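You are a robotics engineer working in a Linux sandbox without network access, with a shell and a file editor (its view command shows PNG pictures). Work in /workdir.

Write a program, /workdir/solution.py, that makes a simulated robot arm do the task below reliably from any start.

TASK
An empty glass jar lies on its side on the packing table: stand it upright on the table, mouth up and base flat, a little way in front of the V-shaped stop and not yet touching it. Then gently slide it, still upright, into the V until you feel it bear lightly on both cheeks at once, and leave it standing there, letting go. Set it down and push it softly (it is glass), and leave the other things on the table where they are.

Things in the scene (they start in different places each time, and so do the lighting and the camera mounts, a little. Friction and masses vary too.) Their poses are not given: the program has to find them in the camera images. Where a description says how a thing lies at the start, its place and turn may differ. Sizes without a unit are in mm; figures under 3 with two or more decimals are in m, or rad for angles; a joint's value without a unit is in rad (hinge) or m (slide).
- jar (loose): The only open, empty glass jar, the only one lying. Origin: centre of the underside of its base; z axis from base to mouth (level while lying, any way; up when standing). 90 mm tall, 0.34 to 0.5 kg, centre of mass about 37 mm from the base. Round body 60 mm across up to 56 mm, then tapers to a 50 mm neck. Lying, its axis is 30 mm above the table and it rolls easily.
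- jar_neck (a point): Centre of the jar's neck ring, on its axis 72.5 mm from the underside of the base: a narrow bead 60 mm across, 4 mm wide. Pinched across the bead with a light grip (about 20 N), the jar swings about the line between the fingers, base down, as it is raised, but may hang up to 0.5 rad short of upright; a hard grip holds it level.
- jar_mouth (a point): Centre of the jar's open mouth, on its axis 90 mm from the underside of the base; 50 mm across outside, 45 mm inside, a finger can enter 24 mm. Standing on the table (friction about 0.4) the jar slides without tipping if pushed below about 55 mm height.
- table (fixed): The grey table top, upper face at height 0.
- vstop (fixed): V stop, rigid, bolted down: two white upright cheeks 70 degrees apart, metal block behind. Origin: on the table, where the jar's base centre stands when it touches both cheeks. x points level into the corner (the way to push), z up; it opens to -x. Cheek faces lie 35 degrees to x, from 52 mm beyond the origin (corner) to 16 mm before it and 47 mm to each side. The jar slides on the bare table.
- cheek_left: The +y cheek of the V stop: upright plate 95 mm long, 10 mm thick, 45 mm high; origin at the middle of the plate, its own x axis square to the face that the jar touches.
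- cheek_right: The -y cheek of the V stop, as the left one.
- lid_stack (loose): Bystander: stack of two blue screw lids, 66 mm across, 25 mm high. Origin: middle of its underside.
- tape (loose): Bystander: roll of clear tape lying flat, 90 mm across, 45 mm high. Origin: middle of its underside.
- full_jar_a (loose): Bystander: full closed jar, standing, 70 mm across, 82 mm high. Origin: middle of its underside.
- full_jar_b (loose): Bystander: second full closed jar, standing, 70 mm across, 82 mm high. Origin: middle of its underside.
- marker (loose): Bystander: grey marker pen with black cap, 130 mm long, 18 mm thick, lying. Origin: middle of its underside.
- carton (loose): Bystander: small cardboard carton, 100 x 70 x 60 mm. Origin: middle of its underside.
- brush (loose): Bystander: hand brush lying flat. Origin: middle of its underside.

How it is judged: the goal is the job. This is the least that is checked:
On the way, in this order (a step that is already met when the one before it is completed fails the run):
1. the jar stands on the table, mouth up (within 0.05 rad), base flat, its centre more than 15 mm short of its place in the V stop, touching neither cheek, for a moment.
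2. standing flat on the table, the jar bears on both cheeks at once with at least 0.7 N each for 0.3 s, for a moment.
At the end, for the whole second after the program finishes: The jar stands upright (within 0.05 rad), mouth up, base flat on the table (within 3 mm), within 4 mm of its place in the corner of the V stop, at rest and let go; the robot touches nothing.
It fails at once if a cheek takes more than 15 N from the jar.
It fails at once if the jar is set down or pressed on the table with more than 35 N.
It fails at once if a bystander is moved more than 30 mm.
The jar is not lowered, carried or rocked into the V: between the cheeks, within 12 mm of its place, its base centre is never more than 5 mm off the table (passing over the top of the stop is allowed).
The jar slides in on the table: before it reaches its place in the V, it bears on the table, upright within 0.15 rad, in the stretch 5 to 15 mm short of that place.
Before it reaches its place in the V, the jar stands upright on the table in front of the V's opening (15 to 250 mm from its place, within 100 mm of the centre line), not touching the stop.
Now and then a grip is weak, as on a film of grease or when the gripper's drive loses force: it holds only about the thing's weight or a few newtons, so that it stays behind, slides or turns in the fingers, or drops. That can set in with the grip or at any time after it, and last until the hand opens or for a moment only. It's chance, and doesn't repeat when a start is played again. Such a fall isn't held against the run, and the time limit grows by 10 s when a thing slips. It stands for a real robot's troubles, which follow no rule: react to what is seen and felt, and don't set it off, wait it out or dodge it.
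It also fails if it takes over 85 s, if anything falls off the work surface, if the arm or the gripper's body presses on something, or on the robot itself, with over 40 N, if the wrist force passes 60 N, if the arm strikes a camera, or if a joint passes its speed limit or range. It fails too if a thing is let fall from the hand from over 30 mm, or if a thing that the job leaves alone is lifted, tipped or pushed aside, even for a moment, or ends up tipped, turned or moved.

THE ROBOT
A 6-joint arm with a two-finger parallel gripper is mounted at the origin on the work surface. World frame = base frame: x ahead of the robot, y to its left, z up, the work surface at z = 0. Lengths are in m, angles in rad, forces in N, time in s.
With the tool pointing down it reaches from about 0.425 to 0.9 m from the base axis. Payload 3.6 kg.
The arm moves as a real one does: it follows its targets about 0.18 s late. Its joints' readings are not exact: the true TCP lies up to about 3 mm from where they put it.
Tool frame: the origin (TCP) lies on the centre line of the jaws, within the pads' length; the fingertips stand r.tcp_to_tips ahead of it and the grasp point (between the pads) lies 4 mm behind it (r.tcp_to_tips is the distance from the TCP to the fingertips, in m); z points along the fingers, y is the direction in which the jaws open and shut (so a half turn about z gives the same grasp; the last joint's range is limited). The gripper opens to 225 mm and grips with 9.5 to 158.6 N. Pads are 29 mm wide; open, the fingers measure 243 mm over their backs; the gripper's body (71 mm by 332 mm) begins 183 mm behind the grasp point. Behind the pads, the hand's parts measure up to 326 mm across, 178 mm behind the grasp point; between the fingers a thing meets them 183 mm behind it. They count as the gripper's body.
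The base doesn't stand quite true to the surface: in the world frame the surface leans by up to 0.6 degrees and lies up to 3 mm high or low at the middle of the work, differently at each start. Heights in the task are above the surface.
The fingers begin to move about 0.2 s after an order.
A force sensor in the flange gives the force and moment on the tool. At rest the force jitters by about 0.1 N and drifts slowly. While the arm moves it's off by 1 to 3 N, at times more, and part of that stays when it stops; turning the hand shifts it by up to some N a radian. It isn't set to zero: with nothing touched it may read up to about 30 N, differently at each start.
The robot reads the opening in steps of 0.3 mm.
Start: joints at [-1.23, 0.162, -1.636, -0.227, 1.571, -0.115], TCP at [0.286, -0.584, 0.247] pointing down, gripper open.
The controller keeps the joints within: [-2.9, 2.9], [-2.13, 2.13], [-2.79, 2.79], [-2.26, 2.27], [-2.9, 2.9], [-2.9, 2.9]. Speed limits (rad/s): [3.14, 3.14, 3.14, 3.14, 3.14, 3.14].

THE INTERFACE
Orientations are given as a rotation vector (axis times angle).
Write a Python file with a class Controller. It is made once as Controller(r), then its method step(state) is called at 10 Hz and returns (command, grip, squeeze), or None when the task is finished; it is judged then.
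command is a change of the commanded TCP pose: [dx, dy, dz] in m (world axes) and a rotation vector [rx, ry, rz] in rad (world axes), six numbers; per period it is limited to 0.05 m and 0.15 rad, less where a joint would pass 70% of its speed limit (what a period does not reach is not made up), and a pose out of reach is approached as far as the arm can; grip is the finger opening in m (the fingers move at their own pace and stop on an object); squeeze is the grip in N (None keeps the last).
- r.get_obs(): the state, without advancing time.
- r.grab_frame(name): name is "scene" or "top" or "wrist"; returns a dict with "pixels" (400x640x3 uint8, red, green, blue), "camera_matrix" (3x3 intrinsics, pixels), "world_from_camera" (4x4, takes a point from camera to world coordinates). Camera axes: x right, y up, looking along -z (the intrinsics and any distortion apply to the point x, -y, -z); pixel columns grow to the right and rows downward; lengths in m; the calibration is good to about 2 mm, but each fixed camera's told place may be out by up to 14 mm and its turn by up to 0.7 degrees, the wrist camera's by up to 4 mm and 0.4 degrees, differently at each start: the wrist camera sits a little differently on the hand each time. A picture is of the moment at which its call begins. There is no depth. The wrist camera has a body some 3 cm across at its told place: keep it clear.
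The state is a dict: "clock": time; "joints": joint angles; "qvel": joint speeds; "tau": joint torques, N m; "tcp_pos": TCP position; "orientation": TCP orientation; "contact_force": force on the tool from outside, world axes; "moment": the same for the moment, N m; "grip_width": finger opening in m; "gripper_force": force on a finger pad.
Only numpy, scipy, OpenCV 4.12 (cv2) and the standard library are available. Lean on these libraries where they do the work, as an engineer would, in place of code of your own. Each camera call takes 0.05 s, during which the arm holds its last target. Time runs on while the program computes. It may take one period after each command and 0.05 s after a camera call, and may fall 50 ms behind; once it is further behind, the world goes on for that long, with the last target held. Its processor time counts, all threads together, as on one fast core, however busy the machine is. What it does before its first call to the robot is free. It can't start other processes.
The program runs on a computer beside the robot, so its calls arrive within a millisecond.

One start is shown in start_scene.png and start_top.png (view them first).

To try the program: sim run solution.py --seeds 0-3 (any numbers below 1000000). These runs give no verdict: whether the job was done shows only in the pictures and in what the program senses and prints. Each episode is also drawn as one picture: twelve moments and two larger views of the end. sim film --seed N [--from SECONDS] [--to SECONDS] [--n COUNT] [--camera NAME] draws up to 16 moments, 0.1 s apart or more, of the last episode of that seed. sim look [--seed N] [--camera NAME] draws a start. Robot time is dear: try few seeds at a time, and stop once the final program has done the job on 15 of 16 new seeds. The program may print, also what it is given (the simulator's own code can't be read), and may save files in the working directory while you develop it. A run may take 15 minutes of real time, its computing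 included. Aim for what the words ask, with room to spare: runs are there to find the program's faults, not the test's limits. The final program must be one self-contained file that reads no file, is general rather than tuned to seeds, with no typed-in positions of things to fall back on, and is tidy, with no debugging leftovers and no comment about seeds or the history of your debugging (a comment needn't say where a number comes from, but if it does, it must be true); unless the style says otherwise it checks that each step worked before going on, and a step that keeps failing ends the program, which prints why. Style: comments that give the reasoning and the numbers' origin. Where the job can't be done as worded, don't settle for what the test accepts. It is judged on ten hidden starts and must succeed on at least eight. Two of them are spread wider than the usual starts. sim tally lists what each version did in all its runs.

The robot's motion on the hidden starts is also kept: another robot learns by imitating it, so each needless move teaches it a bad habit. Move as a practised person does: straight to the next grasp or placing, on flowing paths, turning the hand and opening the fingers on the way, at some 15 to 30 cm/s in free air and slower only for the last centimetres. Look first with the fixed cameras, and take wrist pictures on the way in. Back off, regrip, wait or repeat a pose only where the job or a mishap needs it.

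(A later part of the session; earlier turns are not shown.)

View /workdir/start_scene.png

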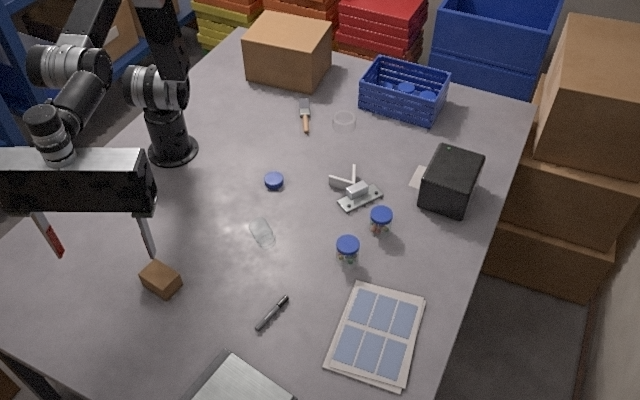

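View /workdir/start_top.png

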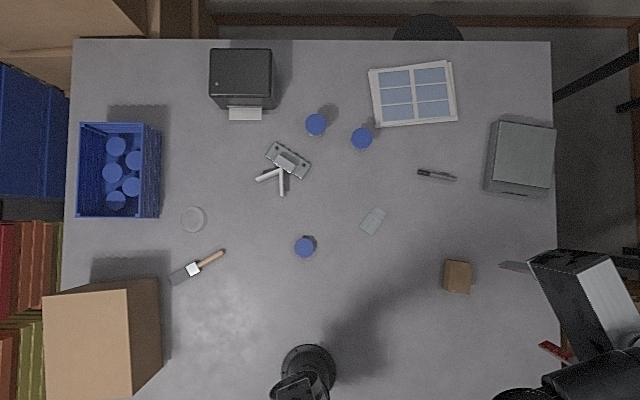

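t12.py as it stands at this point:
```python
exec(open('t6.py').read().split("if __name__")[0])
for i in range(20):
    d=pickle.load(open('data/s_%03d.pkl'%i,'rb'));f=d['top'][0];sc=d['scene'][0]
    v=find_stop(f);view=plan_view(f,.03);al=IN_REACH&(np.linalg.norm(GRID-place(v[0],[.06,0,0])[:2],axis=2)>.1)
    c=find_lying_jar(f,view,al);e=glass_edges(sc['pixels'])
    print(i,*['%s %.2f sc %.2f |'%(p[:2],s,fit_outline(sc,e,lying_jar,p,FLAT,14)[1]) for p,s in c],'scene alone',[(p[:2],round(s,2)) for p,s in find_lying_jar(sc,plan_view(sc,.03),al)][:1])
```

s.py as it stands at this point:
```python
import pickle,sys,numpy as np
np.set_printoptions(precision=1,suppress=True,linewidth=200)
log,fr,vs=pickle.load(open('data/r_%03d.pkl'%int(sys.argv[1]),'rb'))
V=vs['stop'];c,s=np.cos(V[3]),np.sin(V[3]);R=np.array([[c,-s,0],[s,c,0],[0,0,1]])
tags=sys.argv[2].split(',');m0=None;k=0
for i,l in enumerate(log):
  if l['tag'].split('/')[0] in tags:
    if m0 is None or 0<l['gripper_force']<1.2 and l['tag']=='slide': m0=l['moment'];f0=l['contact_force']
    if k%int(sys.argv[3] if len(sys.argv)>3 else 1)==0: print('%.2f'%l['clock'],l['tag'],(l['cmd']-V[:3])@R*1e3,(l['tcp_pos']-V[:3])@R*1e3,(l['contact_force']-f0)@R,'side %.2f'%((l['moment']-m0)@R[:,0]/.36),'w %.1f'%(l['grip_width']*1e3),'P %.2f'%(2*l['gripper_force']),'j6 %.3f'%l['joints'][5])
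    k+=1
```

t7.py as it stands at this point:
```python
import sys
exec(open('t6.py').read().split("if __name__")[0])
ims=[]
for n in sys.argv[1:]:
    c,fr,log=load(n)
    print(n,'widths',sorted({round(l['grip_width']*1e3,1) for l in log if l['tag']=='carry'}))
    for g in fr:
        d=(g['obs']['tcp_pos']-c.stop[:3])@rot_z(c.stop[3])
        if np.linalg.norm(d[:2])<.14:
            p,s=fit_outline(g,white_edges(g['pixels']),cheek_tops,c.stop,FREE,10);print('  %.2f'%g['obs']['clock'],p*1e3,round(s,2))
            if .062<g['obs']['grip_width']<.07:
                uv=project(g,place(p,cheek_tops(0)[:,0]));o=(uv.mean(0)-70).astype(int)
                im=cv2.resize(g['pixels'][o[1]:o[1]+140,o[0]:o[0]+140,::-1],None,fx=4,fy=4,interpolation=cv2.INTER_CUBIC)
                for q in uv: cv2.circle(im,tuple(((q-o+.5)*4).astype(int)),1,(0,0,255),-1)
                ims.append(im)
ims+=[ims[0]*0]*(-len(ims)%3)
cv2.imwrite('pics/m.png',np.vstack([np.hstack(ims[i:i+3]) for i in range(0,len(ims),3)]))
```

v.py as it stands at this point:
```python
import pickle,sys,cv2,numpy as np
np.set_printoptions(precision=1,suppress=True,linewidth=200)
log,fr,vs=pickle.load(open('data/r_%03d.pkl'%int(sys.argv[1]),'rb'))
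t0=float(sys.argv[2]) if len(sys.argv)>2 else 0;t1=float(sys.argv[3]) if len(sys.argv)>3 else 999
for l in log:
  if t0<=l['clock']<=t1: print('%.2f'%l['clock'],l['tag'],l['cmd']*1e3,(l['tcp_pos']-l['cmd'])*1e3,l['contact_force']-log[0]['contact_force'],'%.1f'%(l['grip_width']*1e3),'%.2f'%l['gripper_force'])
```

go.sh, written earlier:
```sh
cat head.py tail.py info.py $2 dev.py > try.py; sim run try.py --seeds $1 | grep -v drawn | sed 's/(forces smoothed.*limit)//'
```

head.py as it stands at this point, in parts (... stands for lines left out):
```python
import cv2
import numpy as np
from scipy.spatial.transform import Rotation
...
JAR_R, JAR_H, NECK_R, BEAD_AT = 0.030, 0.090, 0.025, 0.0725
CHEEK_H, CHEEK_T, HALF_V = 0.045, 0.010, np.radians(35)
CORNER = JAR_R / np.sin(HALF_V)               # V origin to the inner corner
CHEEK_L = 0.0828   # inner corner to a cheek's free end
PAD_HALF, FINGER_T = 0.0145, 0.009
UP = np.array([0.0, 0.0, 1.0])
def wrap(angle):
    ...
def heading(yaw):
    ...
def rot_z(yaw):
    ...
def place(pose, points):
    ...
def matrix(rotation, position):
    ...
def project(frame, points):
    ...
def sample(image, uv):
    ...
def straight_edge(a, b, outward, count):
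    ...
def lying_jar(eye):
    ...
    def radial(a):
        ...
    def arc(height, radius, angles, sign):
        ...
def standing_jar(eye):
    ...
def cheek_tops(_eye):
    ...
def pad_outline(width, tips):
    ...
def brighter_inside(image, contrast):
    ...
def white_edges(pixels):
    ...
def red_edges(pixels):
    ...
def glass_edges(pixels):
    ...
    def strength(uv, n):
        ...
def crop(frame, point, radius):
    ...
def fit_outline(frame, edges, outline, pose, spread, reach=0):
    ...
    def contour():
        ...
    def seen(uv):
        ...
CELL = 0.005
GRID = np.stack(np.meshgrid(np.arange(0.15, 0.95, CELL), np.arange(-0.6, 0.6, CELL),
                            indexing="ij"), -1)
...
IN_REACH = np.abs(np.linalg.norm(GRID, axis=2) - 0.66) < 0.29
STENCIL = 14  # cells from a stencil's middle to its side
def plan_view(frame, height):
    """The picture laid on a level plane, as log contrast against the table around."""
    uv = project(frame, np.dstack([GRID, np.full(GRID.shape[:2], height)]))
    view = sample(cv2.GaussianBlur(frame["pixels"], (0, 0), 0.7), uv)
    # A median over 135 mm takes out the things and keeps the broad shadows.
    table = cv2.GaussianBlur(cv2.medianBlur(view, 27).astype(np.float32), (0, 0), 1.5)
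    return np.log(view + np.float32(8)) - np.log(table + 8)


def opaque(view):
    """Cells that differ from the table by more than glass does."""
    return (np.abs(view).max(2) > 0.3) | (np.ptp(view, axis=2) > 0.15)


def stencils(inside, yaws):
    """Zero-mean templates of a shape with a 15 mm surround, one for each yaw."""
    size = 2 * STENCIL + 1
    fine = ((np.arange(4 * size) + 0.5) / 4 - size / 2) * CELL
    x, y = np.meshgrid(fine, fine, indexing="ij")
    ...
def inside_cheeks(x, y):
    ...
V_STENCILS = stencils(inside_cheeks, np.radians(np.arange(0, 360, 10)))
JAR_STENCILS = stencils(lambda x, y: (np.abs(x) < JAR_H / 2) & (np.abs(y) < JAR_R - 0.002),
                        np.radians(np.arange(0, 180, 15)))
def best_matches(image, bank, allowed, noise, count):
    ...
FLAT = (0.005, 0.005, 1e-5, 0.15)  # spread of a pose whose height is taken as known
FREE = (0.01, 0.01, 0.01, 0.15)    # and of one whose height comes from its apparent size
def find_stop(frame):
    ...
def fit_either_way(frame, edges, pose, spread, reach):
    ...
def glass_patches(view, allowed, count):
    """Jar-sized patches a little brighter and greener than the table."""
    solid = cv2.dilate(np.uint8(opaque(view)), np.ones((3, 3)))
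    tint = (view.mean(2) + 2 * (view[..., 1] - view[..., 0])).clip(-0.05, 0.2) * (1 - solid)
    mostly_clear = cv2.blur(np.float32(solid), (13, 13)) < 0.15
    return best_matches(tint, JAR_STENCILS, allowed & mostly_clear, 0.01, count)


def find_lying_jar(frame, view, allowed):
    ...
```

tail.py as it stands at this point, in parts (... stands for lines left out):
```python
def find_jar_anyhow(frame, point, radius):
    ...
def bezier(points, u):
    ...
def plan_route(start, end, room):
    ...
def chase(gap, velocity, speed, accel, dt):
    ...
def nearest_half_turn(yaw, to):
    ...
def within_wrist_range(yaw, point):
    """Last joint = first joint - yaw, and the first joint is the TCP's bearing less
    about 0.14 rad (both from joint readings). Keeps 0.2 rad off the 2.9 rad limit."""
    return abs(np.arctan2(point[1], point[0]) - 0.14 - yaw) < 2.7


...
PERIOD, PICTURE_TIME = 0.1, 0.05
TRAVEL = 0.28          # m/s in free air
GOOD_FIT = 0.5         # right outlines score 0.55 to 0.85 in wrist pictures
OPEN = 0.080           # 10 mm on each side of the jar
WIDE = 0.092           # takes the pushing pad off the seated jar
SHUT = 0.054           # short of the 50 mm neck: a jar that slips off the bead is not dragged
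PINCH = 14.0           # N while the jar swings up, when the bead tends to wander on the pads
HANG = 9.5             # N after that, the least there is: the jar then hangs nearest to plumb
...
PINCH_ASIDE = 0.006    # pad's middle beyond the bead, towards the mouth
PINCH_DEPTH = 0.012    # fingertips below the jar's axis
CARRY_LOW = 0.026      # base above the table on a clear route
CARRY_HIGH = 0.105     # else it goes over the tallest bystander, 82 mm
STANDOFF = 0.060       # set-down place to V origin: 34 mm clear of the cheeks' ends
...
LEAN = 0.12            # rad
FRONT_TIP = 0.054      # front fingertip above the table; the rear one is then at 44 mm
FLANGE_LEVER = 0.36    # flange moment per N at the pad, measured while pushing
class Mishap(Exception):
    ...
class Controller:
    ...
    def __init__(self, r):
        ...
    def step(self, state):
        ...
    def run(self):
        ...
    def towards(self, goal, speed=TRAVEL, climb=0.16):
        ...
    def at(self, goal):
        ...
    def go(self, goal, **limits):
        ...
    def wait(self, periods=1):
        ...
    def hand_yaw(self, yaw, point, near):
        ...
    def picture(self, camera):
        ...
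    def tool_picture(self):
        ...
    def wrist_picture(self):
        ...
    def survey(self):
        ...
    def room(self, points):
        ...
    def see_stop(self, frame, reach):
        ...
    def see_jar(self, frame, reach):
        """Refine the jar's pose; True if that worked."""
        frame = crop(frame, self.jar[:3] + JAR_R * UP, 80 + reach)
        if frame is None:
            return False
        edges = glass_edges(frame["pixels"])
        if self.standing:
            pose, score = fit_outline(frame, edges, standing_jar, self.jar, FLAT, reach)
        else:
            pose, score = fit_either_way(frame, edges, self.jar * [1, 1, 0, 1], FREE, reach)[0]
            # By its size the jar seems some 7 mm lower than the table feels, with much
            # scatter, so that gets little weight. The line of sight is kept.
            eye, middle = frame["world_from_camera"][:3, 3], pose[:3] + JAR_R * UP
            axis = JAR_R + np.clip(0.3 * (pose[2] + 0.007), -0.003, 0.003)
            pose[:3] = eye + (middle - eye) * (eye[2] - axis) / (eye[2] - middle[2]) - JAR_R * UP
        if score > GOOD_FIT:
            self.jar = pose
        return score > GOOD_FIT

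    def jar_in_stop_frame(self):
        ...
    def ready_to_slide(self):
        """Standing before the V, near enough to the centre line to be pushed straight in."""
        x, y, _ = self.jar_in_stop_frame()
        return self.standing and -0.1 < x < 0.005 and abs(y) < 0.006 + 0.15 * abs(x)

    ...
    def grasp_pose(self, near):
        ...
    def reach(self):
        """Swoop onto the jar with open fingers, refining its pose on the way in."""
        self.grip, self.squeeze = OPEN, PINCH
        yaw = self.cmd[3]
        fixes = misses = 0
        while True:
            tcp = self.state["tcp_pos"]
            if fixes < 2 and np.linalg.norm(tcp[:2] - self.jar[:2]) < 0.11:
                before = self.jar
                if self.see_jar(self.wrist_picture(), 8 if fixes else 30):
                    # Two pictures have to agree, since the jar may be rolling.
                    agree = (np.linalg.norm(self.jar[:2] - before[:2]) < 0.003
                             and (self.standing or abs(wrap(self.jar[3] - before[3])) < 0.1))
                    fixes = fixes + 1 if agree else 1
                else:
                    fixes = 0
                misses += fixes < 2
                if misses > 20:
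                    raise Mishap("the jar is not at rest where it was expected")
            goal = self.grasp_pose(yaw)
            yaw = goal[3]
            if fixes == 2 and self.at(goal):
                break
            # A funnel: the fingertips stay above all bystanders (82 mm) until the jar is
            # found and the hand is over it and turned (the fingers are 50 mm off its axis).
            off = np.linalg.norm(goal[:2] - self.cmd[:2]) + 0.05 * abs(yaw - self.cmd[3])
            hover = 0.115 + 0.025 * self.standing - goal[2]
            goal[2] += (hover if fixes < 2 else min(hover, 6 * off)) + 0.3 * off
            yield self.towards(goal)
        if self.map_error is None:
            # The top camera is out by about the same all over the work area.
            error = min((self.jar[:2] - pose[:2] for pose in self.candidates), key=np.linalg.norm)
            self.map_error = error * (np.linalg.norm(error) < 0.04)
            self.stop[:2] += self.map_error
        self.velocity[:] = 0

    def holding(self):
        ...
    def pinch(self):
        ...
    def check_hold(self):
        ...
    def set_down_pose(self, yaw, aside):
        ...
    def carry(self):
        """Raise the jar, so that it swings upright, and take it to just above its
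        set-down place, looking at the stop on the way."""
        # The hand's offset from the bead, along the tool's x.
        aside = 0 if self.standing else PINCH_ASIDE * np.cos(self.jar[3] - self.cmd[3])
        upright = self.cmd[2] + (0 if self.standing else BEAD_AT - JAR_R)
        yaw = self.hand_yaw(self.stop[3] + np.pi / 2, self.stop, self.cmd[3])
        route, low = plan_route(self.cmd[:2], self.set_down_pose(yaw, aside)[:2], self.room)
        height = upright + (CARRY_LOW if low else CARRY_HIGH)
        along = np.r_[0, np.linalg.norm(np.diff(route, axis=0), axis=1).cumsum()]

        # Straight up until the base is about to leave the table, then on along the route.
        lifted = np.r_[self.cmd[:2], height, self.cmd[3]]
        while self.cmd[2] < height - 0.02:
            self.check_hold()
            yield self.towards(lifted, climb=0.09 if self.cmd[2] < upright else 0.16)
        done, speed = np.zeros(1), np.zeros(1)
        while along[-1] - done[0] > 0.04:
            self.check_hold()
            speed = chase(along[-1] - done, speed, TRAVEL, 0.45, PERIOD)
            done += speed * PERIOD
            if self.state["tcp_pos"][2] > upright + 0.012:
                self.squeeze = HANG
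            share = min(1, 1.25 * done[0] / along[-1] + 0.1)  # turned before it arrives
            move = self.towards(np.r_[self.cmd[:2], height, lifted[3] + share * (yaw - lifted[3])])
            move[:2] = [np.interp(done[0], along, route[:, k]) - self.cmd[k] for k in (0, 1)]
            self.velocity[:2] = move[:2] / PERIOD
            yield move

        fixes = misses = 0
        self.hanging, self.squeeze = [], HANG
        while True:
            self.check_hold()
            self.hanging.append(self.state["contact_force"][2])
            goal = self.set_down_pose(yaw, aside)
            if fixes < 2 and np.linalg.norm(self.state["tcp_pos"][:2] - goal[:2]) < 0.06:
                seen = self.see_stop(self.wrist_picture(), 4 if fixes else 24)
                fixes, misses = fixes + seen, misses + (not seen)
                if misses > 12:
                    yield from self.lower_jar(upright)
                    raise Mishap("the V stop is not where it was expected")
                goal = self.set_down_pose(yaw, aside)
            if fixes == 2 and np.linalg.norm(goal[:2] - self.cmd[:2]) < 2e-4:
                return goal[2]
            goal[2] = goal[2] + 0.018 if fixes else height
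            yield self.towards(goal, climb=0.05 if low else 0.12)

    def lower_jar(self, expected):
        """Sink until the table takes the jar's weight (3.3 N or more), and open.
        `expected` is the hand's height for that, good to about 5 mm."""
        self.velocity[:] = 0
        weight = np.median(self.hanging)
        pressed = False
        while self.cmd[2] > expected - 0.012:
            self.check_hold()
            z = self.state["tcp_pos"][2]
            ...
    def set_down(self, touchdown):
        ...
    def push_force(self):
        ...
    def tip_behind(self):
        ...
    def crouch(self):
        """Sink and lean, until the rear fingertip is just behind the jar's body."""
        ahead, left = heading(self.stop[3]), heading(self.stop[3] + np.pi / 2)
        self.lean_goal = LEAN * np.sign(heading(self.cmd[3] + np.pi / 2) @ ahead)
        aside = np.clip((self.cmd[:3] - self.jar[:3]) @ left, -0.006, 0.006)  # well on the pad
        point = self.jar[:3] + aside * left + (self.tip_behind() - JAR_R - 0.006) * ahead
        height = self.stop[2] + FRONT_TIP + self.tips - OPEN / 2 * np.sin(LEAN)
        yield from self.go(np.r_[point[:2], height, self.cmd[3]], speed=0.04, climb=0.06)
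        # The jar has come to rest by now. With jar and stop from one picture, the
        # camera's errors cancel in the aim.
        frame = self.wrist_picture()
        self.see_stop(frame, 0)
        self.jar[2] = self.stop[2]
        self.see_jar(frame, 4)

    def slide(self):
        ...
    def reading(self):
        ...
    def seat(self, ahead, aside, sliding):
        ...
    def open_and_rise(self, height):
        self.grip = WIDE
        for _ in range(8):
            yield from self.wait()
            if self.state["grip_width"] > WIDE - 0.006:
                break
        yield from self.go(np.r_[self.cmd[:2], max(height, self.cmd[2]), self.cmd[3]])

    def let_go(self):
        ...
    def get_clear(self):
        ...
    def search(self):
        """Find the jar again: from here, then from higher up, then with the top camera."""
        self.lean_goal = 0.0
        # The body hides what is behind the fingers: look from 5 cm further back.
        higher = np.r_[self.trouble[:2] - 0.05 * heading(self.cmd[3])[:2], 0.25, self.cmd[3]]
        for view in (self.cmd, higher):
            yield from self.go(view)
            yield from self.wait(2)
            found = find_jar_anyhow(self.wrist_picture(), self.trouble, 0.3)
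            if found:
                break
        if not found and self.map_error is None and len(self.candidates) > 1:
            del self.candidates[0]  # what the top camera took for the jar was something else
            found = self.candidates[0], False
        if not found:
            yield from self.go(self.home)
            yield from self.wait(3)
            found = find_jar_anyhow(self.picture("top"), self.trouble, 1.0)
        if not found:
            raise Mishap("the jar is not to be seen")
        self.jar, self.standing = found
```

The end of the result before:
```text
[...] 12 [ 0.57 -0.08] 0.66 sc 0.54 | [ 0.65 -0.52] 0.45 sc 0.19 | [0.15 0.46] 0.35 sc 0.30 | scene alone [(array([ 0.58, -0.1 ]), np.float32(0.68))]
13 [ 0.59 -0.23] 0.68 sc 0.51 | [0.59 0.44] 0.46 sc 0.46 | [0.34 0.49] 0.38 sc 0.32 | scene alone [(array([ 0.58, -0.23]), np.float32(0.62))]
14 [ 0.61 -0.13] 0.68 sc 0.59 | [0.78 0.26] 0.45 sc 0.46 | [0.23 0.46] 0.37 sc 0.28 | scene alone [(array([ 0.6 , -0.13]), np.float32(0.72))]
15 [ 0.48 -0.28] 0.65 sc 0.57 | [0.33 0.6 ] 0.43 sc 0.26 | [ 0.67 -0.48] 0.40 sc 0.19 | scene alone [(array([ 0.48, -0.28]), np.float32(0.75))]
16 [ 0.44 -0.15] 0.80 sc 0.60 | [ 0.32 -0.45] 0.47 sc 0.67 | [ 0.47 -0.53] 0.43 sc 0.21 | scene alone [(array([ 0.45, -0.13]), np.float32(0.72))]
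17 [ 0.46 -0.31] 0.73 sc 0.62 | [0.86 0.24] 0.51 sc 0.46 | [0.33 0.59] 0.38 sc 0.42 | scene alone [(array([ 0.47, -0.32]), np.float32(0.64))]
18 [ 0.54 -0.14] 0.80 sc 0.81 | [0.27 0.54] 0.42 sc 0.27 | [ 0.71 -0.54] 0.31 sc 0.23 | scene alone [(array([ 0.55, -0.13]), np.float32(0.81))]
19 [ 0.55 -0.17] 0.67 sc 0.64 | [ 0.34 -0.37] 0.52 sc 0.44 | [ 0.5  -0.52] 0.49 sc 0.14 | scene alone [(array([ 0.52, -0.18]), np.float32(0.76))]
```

```bash
cd /workdir; python3 - <<'E'
s=open('head.py').read()
def rep(a,b,new):
    global s
    i=s.index(a);j=s.index(b,i) if b else len(s);s=s[:i]+new+s[j:]
def sub(a,b):
    global s
    assert a in s,a
    s=s.replace(a,b)
rep("    # A median over 135","def opaque",'''    # A median over 135 mm takes out the things and keeps the broad shadows.
    table = np.log(cv2.GaussianBlur(np.float32(cv2.medianBlur(view, 27)), (0, 0), 1.5) + 8)
    contrast = np.log(view + np.float32(8)) - table
    # Boxes and crates are too big for that, but are not of the table's grey.
    off_grey = table - np.log(np.median(frame["pixels"][::8, ::8], axis=(0, 1)) + 8)
    contrast[(colourfulness(off_grey) > 0.2) | (off_grey[..., 1] < -0.8)] = -1
    return contrast


def colourfulness(logs):
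    r, g, b = np.moveaxis(logs, 2, 0)
    return np.maximum(np.maximum(r, g), b) - np.minimum(np.minimum(r, g), b)


''')
sub("(np.abs(view).max(2) > 0.3) | (np.ptp(view, axis=2) > 0.15)","(np.abs(view[..., 1]) > 0.3) | (colourfulness(view) > 0.15)")
sub("cv2.blur(np.float32(solid), (13, 13)) < 0.15","cv2.blur(np.float32(solid), (21, 21)) < 0.15")
open('head.py','w').write(s)

s=open('tail.py').read()
sub("pose, score = fit_either_way(frame, edges, self.jar * [1, 1, 0, 1], FREE, reach)[0]\n",'''(pose, score), (_, other_way) = fit_either_way(frame, edges, self.jar * [1, 1, 0, 1],
                                                           FREE, reach)
            if score < other_way + 0.06:  # mouth and base not yet told apart
                return False
''')
sub("< 2.7","< 2.5");sub("Keeps 0.2 rad off the 2.9 rad limit","Keeps 0.4 rad of the 2.9 in hand")
sub("abs(y) < 0.006 + 0.15","abs(y) < 0.008 + 0.15")
rep("        fixes = misses = 0\n        while True:\n            tcp","            # A funnel",'''        fixes = misses = 0
        while True:
            if self.state["gripper_force"] > 3:
                raise Mishap("a finger met something on the way down")
            goal = self.grasp_pose(yaw)
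            away = np.linalg.norm(self.state["tcp_pos"][:2] - goal[:2])
            # Two pictures on the way in, and a third from straight above, where no
            # finger hides the jar. They have to agree, since the jar may be rolling.
            if (fixes < 2 and away < 0.11) or (fixes == 2 and away < 0.02):
                before = self.jar
                seen = self.see_jar(self.wrist_picture(), 8 if fixes else 30)
                agree = (np.linalg.norm(self.jar[:2] - before[:2]) < 0.004
                         and (self.standing or abs(wrap(self.jar[3] - before[3])) < 0.1))
                fixes = fixes + 1 if agree and (seen or fixes == 2) else int(seen)
                misses += fixes < 2
                if misses > 20:
                    raise Mishap("the jar is not at rest where it was expected")
                goal = self.grasp_pose(yaw)
            yaw = goal[3]
            if fixes >= 2 and self.at(goal):
                break
''')
sub("np.linalg.norm(goal[:2] - self.cmd[:2]) < 2e-4:\n                return","np.abs(goal - self.cmd)[[0, 1, 3]].max() < 2e-4:\n                return")
sub("        self.see_jar(frame, 4)\n",'''        before = self.jar
        if self.see_jar(frame, 4) and np.linalg.norm(self.jar[:2] - before[:2]) < 0.003:
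            self.jar = (self.jar + before) / 2  # each is out by about a millimetre
''')
sub('''        yield from self.go(np.r_[self.cmd[:2], max(height, self.cmd[2]), self.cmd[3]])
''','''        # A leaning hand also draws back a little, so the rear fingertip cannot brush the jar.
        back = self.cmd[:3] - 0.06 * self.lean * heading(self.cmd[3] + np.pi / 2)
        yield from self.go(np.r_[back[:2], max(height, self.cmd[2]), self.cmd[3]])
''')
sub('''        for view in (self.cmd, higher):''','''        for view, radius in ((self.cmd, 0.3), (higher, 0.5)):''')
sub("self.trouble, 0.3)","self.trouble, radius)")
sub('''self.trouble, 1.0)
''','''self.trouble, 1.5)
''')
open('tail.py','w').write(s)
E
python3 t12.py | cut -c1-110; sh go.sh 6-13
```

```text
0 [ 0.47 -0.26] 0.65 sc 0.47 | [0.21 0.36] 0.43 sc 0.41 | [ 0.32 -0.52] 0.39 sc 0.37 | scene alone [(array([0.
1 [ 0.43 -0.17] 0.79 sc 0.48 | [0.15 0.43] 0.42 sc 0.14 | [ 0.29 -0.32] 0.36 sc 0.31 | scene alone [(array([ 0
2 [ 0.54 -0.29] 0.81 sc 0.69 | [0.31 0.44] 0.45 sc 0.47 | [0.63 0.41] 0.39 sc 0.30 | scene alone [(array([ 0.5
3 [ 0.52 -0.24] 0.68 sc 0.53 | [0.47 0.42] 0.46 sc 0.59 | [ 0.44 -0.58] 0.44 sc 0.37 | scene alone [(array([ 0
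4 [ 0.48 -0.3 ] 0.67 sc 0.41 | [0.95 0.08] 0.56 sc 0.37 | [0.83 0.11] 0.45 sc 0.60 | scene alone [(array([ 0.4
5 [ 0.52 -0.13] 0.67 sc 0.44 | [0.44 0.46] 0.42 sc 0.28 | [ 0.76 -0.49] 0.38 sc 0.23 | scene alone [(array([ 0
6 [ 0.5 -0.2] 0.75 sc 0.59 | [0.87 0.23] 0.59 sc 0.48 | [ 0.86 -0.14] 0.41 sc 0.27 | scene alone [(array([ 0.5
7 [ 0.57 -0.13] 0.67 sc 0.62 | [0.35 0.58] 0.61 sc 0.40 | [0.37 0.51] 0.43 sc 0.20 | scene alone [(array([ 0.5
8 [ 0.48 -0.11] 0.70 sc 0.70 | [ 0.16 -0.5 ] 0.54 sc 0.20 | [0.93 0.06] 0.49 sc 0.37 | scene alone [(array([ 0
9 [ 0.67 -0.12] 0.73 sc 0.45 | [0.39 0.52] 0.47 sc 0.15 | [0.44 0.37] 0.42 sc 0.53 | scene alone [(array([0.63
10 [ 0.53 -0.29] 0.66 sc 0.36 | [0.87 0.23] 0.57 sc 0.53 | [ 0.86 -0.27] 0.55 sc 0.83 | scene alone [(array([0
11 [ 0.55 -0.17] 0.75 sc 0.55 | [ 0.75 -0.49] 0.50 sc 0.22 | [ 0.66 -0.45] 0.48 sc 0.25 | scene alone [(array(
12 [ 0.57 -0.08] 0.66 sc 0.54 | [0.3  0.46] 0.39 sc 0.43 | [ 0.63 -0.52] 0.38 sc 0.14 | scene alone [(array([ 
13 [ 0.59 -0.23] 0.68 sc 0.51 | [ 0.88 -0.26] 0.54 sc 0.73 | [0.59 0.44] 0.46 sc 0.46 | scene alone [(array([ 
14 [ 0.61 -0.13] 0.68 sc 0.59 | [0.36 0.49] 0.45 sc 0.64 | [ 0.94 -0.14] 0.43 sc 0.12 | scene alone [(array([ 
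15 [ 0.48 -0.28] 0.65 sc 0.57 | [0.33 0.6 ] 0.40 sc 0.42 | [ 0.67 -0.48] 0.40 sc 0.19 | scene alone [(array([ 
16 [ 0.44 -0.15] 0.80 sc 0.60 | [ 0.86 -0.28] 0.52 sc 0.87 | [ 0.47 -0.55] 0.40 sc 0.07 | scene alone [(array(
17 [ 0.46 -0.31] 0.73 sc 0.62 | [0.39 0.51] 0.39 sc 0.30 | [0.33 0.59] 0.37 sc 0.42 | scene alone [(array([ 0.
18 [ 0.54 -0.14] 0.80 sc 0.81 | [0.37 0.06] 0.33 sc 0.21 | [ 0.71 -0.54] 0.31 sc 0.23 | scene alone [(array([ 
19 [ 0.55 -0.17] 0.67 sc 0.64 | [ 0.34 -0.37] 0.52 sc 0.46 | [ 0.5  -0.52] 0.49 sc 0.14 | scene alone [(array(
seed 6: ran (15.5 s, 0.2 s of it while the program computed)
  peaks : {'wrist_N': 13.72, 'joint_speed': 0.25}
  printed:
    pinch 3.1 [ 0.503  -0.1913 -0.0005  5.1679] False yaw -1.12
    down 6.2-8.1 err 2.5 peak 8.6 V [0.5186 0.2251 0.0011 0.2371] jar [-53.0124  -4.6534   0.    ]
    seat 10.7-12.9 peak 10.8 net 8.6 side -1.5 down 7.2 turn -0.007 short -0.3
    final [ 0.5146  0.4185 -0.    ]
    Done: the jar stands in the V.
    data/r_781.pkl
seed 7: ran (15.91 s, 0.11 s of it while the program computed)
  peaks : {'wrist_N': 9.21, 'joint_speed': 0.21}
  printed:
    pinch 3.4 [ 0.5687 -0.1374 -0.0022  2.1284] False yaw -1.01
    down 5.9-8.4 err -2.2 peak 10.1 V [0.6081 0.2116 0.002  0.565 ] jar [-60.3152  -2.4601   0.    ]
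    seat 11.1-13.4 peak 8.7 net 7.3 side -0.9 down 3.5 turn 0.008 short -0.9
    final [-0.2077 -1.6896 -0.    ]
    Done: the jar stands in the V.
    data/r_348.pkl
seed 8: ran (16.59 s, 0.09 s of it while the program computed)
  peaks : {'wrist_N': 7.78, 'joint_speed': 0.27}
  printed:
    pinch 3.2 [ 0.4804 -0.0998 -0.0011  3.3225] False yaw 0.18
    down 5.8-7.7 err 2.0 peak 9.6 V [ 0.5859  0.1705 -0.0006  6.0094] jar [-63.2222   3.1311  -0.    ]
    seat 10.5-14.0 peak 7.4 net 6.0 side -1.5 down 1.0 turn -0.028 short -2.0
    final [ 0.0612 -0.6206  0.    ]
    Done: the jar stands in the V.
    data/r_888.pkl
seed 9: ran (15.82 s, 0.07 s of it while the program computed)
  peaks : {'wrist_N': 10.59, 'joint_speed': 0.52}
  printed:
    pinch 3.6 [ 0.6582 -0.1246 -0.0027  0.7422] False yaw -2.40
    down 6.2-8.1 err 2.2 peak 9.0 V [ 0.6628  0.1707 -0.0042  0.5983] jar [-58.4228  -4.0896  -0.    ]
    seat 10.8-13.3 peak 9.4 net 8.2 side -0.5 down 4.9 turn 0.034 short -0.4
    final [-0.1204 -1.6555  0.    ]
    Done: the jar stands in the V.
    data/r_202.pkl
seed 10: ran (16.27 s, 0.07 s of it while the program computed)
  peaks : {'wrist_N': 12.19, 'joint_speed': 0.47}
  printed:
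    pinch 2.7 [ 0.5279 -0.295  -0.0018  4.5244] False yaw -1.76
    down 6.6-9.0 err 2.1 peak 9.1 V [0.5699 0.1925 0.0004 0.0345] jar [-57.6803  -5.16     0.    ]
    seat 11.7-13.7 peak 9.6 net 8.6 side -1.0 down 7.3 turn 0.000 short -1.2
    final [0.1901 0.2698 0.    ]
    Done: the jar stands in the V.
    data/r_707.pkl
seed 11: ran (17.06 s, 0.11 s of it while the program computed)
  peaks : {'wrist_N': 7.78, 'joint_speed': 0.53}
  printed:
    pinch 3.4 [ 0.56   -0.1622 -0.0029  2.4686] False yaw -0.67
    down 6.0-8.6 err -3.0 peak 10.7 V [0.6712 0.1153 0.0004 6.053 ] jar [-63.4998  -1.0352   0.    ]
    seat 11.4-14.5 peak 7.7 net 6.2 side 0.4 down 1.7 turn -0.010 short -3.4
    final [ 3.1996  0.5009 -0.    ]
    Done: the jar stands in the V.
    data/r_570.pkl
seed 12: ran (19.87 s, 0.22 s of it while the program computed)
  peaks : {'wrist_N': 11.21, 'joint_speed': 0.54}
  printed:
    pinch 3.6 [ 0.5666 -0.0893 -0.0021  5.9472] False yaw -0.34
    4.6 s: the jar slipped out of the fingers
    pinch 6.7 [ 0.5665 -0.0894 -0.0023  5.9567] False yaw -0.33
    down 9.3-11.8 err -2.3 peak 10.3 V [0.6146 0.2004 0.0005 6.0819] jar [-58.8248  -1.582   -0.    ]
    seat 14.5-17.3 peak 9.1 net 6.6 side -0.7 down 4.6 turn -0.014 short -0.9
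    final [-0.7336  0.4545  0.    ]
    Done: the jar stands in the V.
    data/r_289.pkl
seed 13: ran (17.08 s, 0.13 s of it while the program computed)
  peaks : {'wrist_N': 16.58, 'joint_speed': 0.38}
  printed:
    pinch 3.0 [ 0.5713 -0.2328  0.0015  4.7131] False yaw -1.57
    down 6.6-8.2 err 4.5 peak 7.7 V [ 0.601   0.2522 -0.      5.6401] jar [-58.6131   0.4149   0.    ]
    seat 10.9-14.5 peak 15.7 net 12.1 side -3.1 down -3.1 turn 0.103 short -1.6
    final [-0.457  -0.1175  0.    ]
    Done: the jar stands in the V.
    data/r_766.pkl
8 run
```

```bash
cd /workdir; python3 s.py 766 slide,seat | tail -52; python3 t7.py 766 570 888 781 707 202; python3 v.py 289 3.5 5.6; sim tally | tail -3
```

View /workdir/pics/m.png

```text
9.33 slide [-35.6   6.1  57.3] [-50.1   3.5  54.7] [-1.9 -1.5 -1.4] side -0.27 w 80.1 P 0.00 j6 -0.512
9.43 slide [-30.6   6.   57.3] [-45.5   4.   55.4] [0. 0. 0.] side 0.00 w 80.1 P 1.18 j6 -0.518
9.53 slide [-25.6   6.   57.3] [-39.7   5.   56.6] [0. 0. 0.] side 0.00 w 80.1 P 1.11 j6 -0.526
9.63 slide [-20.6   5.9  57.3] [-33.8   5.8  57.6] [0. 0. 0.] side 0.00 w 80.1 P 1.10 j6 -0.534
9.73 slide [-15.6   5.9  57.3] [-28.    6.3  58.3] [0. 0. 0.] side 0.00 w 80.1 P 1.10 j6 -0.541
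9.83 slide [-10.9   5.9  57.3] [-22.5   6.7  58.8] [0. 0. 0.] side 0.00 w 80.1 P 1.03 j6 -0.548
9.93 slide [-7.   5.8 57.3] [-17.5   6.2  58.6] [0. 0. 0.] side 0.00 w 80.1 P 1.71 j6 -0.555
10.03 slide [-4.   5.8 57.3] [-12.8   5.8  58.4] [0. 0. 0.] side 0.00 w 80.1 P 1.68 j6 -0.562
10.13 slide [-1.5  5.8 57.3] [-8.6  5.6 58.2] [0. 0. 0.] side 0.00 w 80.1 P 1.70 j6 -0.568
10.23 slide [ 0.5  5.8 57.3] [-5.5  5.7 58. ] [0. 0. 0.] side 0.00 w 80.1 P 1.69 j6 -0.573
10.33 slide [ 2.   5.8 57.3] [-2.8  5.7 58. ] [0. 0. 0.] side 0.00 w 80.1 P 1.64 j6 -0.577
10.43 slide [ 3.3  5.7 57.3] [-0.6  5.7 57.9] [0. 0. 0.] side 0.00 w 80.1 P 1.71 j6 -0.580
10.53 slide [ 4.3  5.7 57.3] [ 1.2  5.6 57.9] [0. 0. 0.] side 0.00 w 80.1 P 1.73 j6 -0.583
10.63 slide [ 5.1  5.7 57.3] [ 2.7  5.7 57.9] [0. 0. 0.] side 0.00 w 80.1 P 1.74 j6 -0.585
10.73 slide [ 5.7  5.7 57.3] [ 3.8  5.6 57.8] [0. 0. 0.] side 0.00 w 80.1 P 1.72 j6 -0.586
10.83 slide [ 6.2  5.7 57.3] [ 4.8  5.6 57.8] [0. 0. 0.] side 0.00 w 80.1 P 1.72 j6 -0.587
10.93 seat/seat [ 6.5  5.7 57.3] [ 5.5  5.6 57.8] [0.1 0.1 0.5] side 0.04 w 80.1 P 1.72 j6 -0.588
11.03 seat/seat [ 6.7  5.7 57.3] [ 6.1  5.6 57.8] [-0.1  0.1  0.3] side -0.00 w 80.1 P 1.71 j6 -0.589
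11.13 seat/seat [ 7.   5.7 57.3] [ 6.5  5.6 57.8] [ 0.1 -0.1  0.3] side -0.02 w 80.1 P 1.72 j6 -0.590
11.23 seat/seat [ 7.2  5.7 57.3] [ 6.8  5.6 57.8] [0.1 0.2 0.3] side -0.04 w 80.1 P 1.72 j6 -0.590
11.33 seat/seat [ 7.5  5.7 57.3] [ 7.1  5.6 57.8] [-0.2  0.2  0.3] side -0.01 w 80.1 P 1.71 j6 -0.591
11.43 seat/seat [ 7.7  5.7 57.3] [ 7.4  5.6 57.8] [0.2 0.1 0.3] side 0.01 w 80.1 P 1.71 j6 -0.591
11.53 seat/seat [ 8.   5.7 57.3] [ 7.6  5.6 57.8] [-0.3 -0.1  0.5] side -0.11 w 80.1 P 2.04 j6 -0.591
11.63 seat/seat [ 8.2  5.7 57.3] [ 7.7  5.6 57.8] [-1.4 -0.7  1. ] side -0.59 w 80.1 P 3.01 j6 -0.592
11.73 seat/seat [ 8.4  5.7 57.3] [ 7.8  5.6 57.7] [-2.4 -0.7  1.3] side -0.74 w 80.1 P 3.95 j6 -0.592
11.83 seat/seat [ 8.6  5.7 57.3] [ 7.8  5.6 57.6] [-3.4 -1.3  1.7] side -1.25 w 80.1 P 4.88 j6 -0.593
11.93 seat/seat [ 8.7  5.7 57.3] [ 8.   5.6 57.6] [-3.8 -1.1  2.4] side -1.33 w 80.1 P 5.49 j6 -0.594
12.03 seat/seat [ 8.8  5.7 57.3] [ 8.2  5.5 57.5] [-3.3 -1.   2.2] side -1.10 w 80.1 P 5.21 j6 -0.596
12.13 seat/seat [ 9.   5.7 57.3] [ 8.4  5.4 57.5] [-2.5 -0.7  2. ] side -0.73 w 80.1 P 4.47 j6 -0.598
12.23 seat/seat [ 9.3  5.7 57.3] [ 8.6  5.2 57.4] [-2.1 -0.6  1.9] side -0.55 w 80.1 P 3.90 j6 -0.600
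12.33 seat/seat [ 9.5  5.7 57.3] [ 8.8  5.1 57.3] [-1.9 -0.5  1.5] side -0.41 w 80.1 P 3.56 j6 -0.602
12.43 seat/seat [ 9.8  5.7 57.3] [ 8.9  4.9 57.2] [-2.  -0.4  1.7] side -0.35 w 80.1 P 3.50 j6 -0.603
12.53 seat/seat [10.   5.7 57.3] [ 9.1  4.8 57.1] [-1.7 -0.4  1.4] side -0.31 w 80.1 P 3.39 j6 -0.604
12.63 seat/seat [10.1  5.7 57.3] [ 9.3  4.9 57.1] [-5.3 -3.   2. ] side -2.93 w 80.1 P 6.96 j6 -0.605
12.73 seat/seat [10.1  5.7 57.3] [ 9.4  5.  57.1] [-5.4 -3.1  2.2] side -3.00 w 80.1 P 7.13 j6 -0.606
12.83 seat/seat [10.2  5.7 57.3] [ 9.3  5.  57. ] [-4.7 -2.2  2.2] side -2.15 w 80.1 P 6.47 j6 -0.608
12.93 seat/seat [10.3  5.7 57.3] [ 9.6  4.9 57. ] [-3.7 -1.6  2.3] side -1.79 w 80.1 P 5.43 j6 -0.612
13.03 seat/seat [10.5  5.7 57.3] [ 9.7  4.8 57.1] [-3.  -1.6  2.1] side -1.42 w 80.1 P 4.77 j6 -0.615
13.13 seat/seat [10.7  5.7 57.3] [ 9.9  4.7 57. ] [-2.6 -1.5  1.8] side -1.30 w 80.1 P 4.50 j6 -0.618
13.23 seat/seat [10.7  5.7 57.3] [10.2  4.7 57.2] [-4.7 -4.   0.5] side -3.61 w 80.1 P 6.95 j6 -0.621
13.33 seat/seat [10.8  5.7 57.3] [10.2  4.8 57.2] [-5.2 -4.1 -0.1] side -3.81 w 80.1 P 6.97 j6 -0.624
13.43 seat/seat [10.8  5.7 57.3] [10.2  5.  57.3] [-5.8 -4.9 -0.9] side -4.42 w 80.1 P 7.89 j6 -0.628
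13.53 seat/seat [10.8  5.7 57.3] [10.5  5.3 57.6] [-5.8 -4.2 -1.8] side -4.06 w 80.1 P 8.01 j6 -0.633
13.63 seat/seat [10.8  5.7 57.3] [10.5  5.7 57.8] [-6.4 -4.9 -2.2] side -4.56 w 80.1 P 8.70 j6 -0.638
13.73 seat/seat [10.8  5.7 57.3] [10.6  6.1 58. ] [-7.7 -5.  -1.4] side -5.11 w 80.1 P 9.78 j6 -0.645
13.83 seat/seat [10.8  5.7 57.3] [10.6  6.5 58.3] [-8.3 -5.8 -1.6] side -5.65 w 80.1 P 10.98 j6 -0.651
13.93 seat/seat [10.8  5.7 57.3] [10.6  7.  58.5] [-10.1  -6.8  -1.4] side -6.41 w 80.1 P 12.35 j6 -0.658
14.03 seat/seat [10.8  5.7 57.3] [10.7  7.5 58.8] [-11.6  -7.4  -1.3] side -7.30 w 80.1 P 13.95 j6 -0.666
14.13 seat/seat [10.8  5.7 57.3] [10.7  8.1 59.1] [-12.6  -7.4  -0.1] side -7.74 w 80.1 P 15.70 j6 -0.675
14.23 seat/seat [10.8  5.7 57.3] [10.7  8.4 59.2] [-12.1  -5.7  -1.5] side -5.50 w 80.1 P 14.45 j6 -0.685
14.33 seat/seat [10.8  5.7 57.3] [10.5  8.7 59.2] [-11.5  -4.3  -2.3] side -4.02 w 80.1 P 14.06 j6 -0.695
14.43 seat/seat [10.8  5.7 57.3] [10.5  8.8 59.2] [-11.3  -3.2  -2.2] side -3.34 w 80.1 P 13.91 j6 -0.700
766 widths [59.3]
  6.33 [ 600.95  251.88   -1.21 5640.54] 0.66
  6.48 [ 601.35  251.46   -1.77 5641.36] 0.68
  8.23 [ 601.69  250.77   -2.76 5643.  ] 0.71
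  8.68 [ 601.67  250.66   -2.86 5642.45] 0.69
  15.73 [ 601.5   250.19   -2.57 5642.94] 0.63
570 widths [59.0, 59.3]
  5.56 [ 670.64  115.4     1.06 6049.57] 0.49
  5.71 [ 671.58  115.73   -0.92 6052.84] 0.56
  5.86 [ 670.23  114.77    3.06 6052.23] 0.58
  8.61 [ 669.37  113.96    4.31 6053.87] 0.63
  9.06 [ 673.05  115.67   -5.19 6056.74] 0.67
  15.71 [ 672.66  114.57   -3.28 6056.2 ] 0.6
888 widths [59.3]
  5.54 [ 585.92  170.8    -2.26 6010.9 ] 0.65
  5.69 [ 586.92  169.88   -3.4  6011.91] 0.66
  7.74 [ 586.68  169.05   -3.09 6012.04] 0.72
  8.19 [ 586.8   169.07   -3.02 6010.61] 0.67
  15.24 [ 586.75  168.32   -3.38 6008.88] 0.73
781 widths [59.0, 59.3]
  5.95 [518.19 225.53   0.35 235.26] 0.6
  6.10 [518.69 225.34   0.56 237.65] 0.61
  8.05 [518.63 223.97   3.61 233.12] 0.63
  8.50 [518.75 224.5    1.98 235.57] 0.67
  14.15 [519.03 223.4    3.24 233.29] 0.58
707 widths [59.3]
  6.33 [569.73 193.1   -0.93  33.83] 0.69
  6.47 [570.09 192.71  -0.24  34.35] 0.74
  9.03 [570.3  192.84  -0.85  34.84] 0.67
  9.47 [570.3  193.03  -1.1   34.08] 0.71
  14.93 [570.37 191.82  -0.11  33.27] 0.63
202 widths [59.3]
  5.72 [662.72 171.55  -3.96 588.69] 0.33
  5.88 [662.77 171.63  -6.01 596.94] 0.77
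  6.03 [662.97 171.47  -6.39 598.39] 0.79
  8.07 [663.14 171.12  -6.19 595.37] 0.78
  8.53 [663.2  171.2   -6.17 597.03] 0.76
  14.47 [663.63 169.74  -4.84 592.58] 0.7
3.56 pinch/pinch/wait [ 598.2 -100.4   23.9] [ 3.  -1.4  8.8] [ 0.3 -0.6 -0. ] 80.1 0.00
3.66 pinch/pinch/wait [ 598.2 -100.4   23.9] [ 1.8 -1.   4.1] [ 0.5 -1.2  0.1] 80.1 0.00
3.76 pinch/pinch/wait [ 598.2 -100.4   23.9] [ 1.1 -0.9  2.2] [ 0.3 -1.3  0.1] 80.1 0.00
3.86 pinch/pinch/wait [ 598.2 -100.4   23.9] [ 0.7 -0.7  1.4] [ 0.4 -0.6  0.1] 71.7 0.00
3.96 carry [ 598.2 -100.4   28.4] [ 0.6 -0.4 -3.5] [1.8 2.1 0.4] 59.3 17.77
4.06 carry [ 598.2 -100.4   37.4] [  0.6  -0.4 -12.5] [ 0.2 -2.1  1.5] 59.3 14.00
4.16 carry [ 598.2 -100.4   46.4] [ -0.1  -0.1 -21.5] [ 3.  -1.  -0.8] 59.3 14.00
4.26 carry [ 598.2 -100.4   55.4] [ -4.5   1.2 -28.2] [-0.8  0.5 -4.6] 59.3 14.00
4.36 carry [ 598.2 -100.4   64.4] [ -3.6   0.9 -27.9] [ 0.1 -0.2 -0.5] 58.7 13.77
4.46 carry [ 598.2 -100.4   73.4] [ -1.1   0.2 -25.4] [ 0.5 -0.5  1.6] 55.1 0.06
4.56 get_clear/go [ 598.2 -100.4   86.9] [ -0.8   0.  -29.3] [ 0.4 -1.1  0.4] 54.0 0.00
4.66 get_clear/go [ 598.2 -100.4  102.9] [ -0.4  -0.  -35.4] [ 0.3 -1.3 -1.5] 54.0 0.00
4.76 get_clear/go [ 598.2 -100.4  118.3] [ -0.4  -0.1 -39.4] [ 0.7 -0.  -1.3] 54.0 0.00
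4.86 get_clear/go [ 598.2 -100.4  130.6] [ -0.2  -0.1 -37.8] [ 0.  -1.8 -0.1] 62.3 0.00
4.96 get_clear/go [ 598.2 -100.4  140. ] [ -0.   -0.2 -32.3] [0.1 0.3 0.3] 75.1 0.00
5.06 get_clear/go [ 598.2 -100.4  146.4] [  0.1  -0.2 -25. ] [ 0.  -0.2  0.6] 79.5 0.00
5.16 get_clear/go [ 598.2 -100.4  149.8] [  0.1  -0.2 -17.1] [ 0.  -0.2  1.2] 80.1 0.00
5.26 get_clear/go [ 598.2 -100.4  150. ] [ 0.1 -0.2 -8.9] [ 1.  -0.9  1.1] 80.1 0.00
5.36 search/wait [ 598.2 -100.4  150. ] [ 0.1 -0.2 -3.5] [ 0.6 -0.6  0.9] 80.1 0.00
5.46 search/wait [ 598.2 -100.4  150. ] [ 0.  -0.2 -1. ] [ 0.  -1.2  0.4] 80.1 0.00
5.56 reach [598.3 -99.4 132. ] [-0.2 -1.1 17.8] [ 0.4 -0.9  0.1] 80.1 0.00
version 9, try.py: 4 runs, on seeds 0-3; peak wrist force 11 N, highest fall 0 mm, largest shift of a thing to be left alone 0 mm
version 10, try.py: 8 runs, on seeds 6-13; peak wrist force 17 N, highest fall 0 mm, largest shift of a thing to be left alone 0 mm
The program as it stands hasn't run.
Traceback (most recent call last):
  File "/workdir/t7.py", line 16, in <module>
    ims+=[ims[0]*0]*(-len(ims)%3)
          ~~~^^^
IndexError: list index out of range
```

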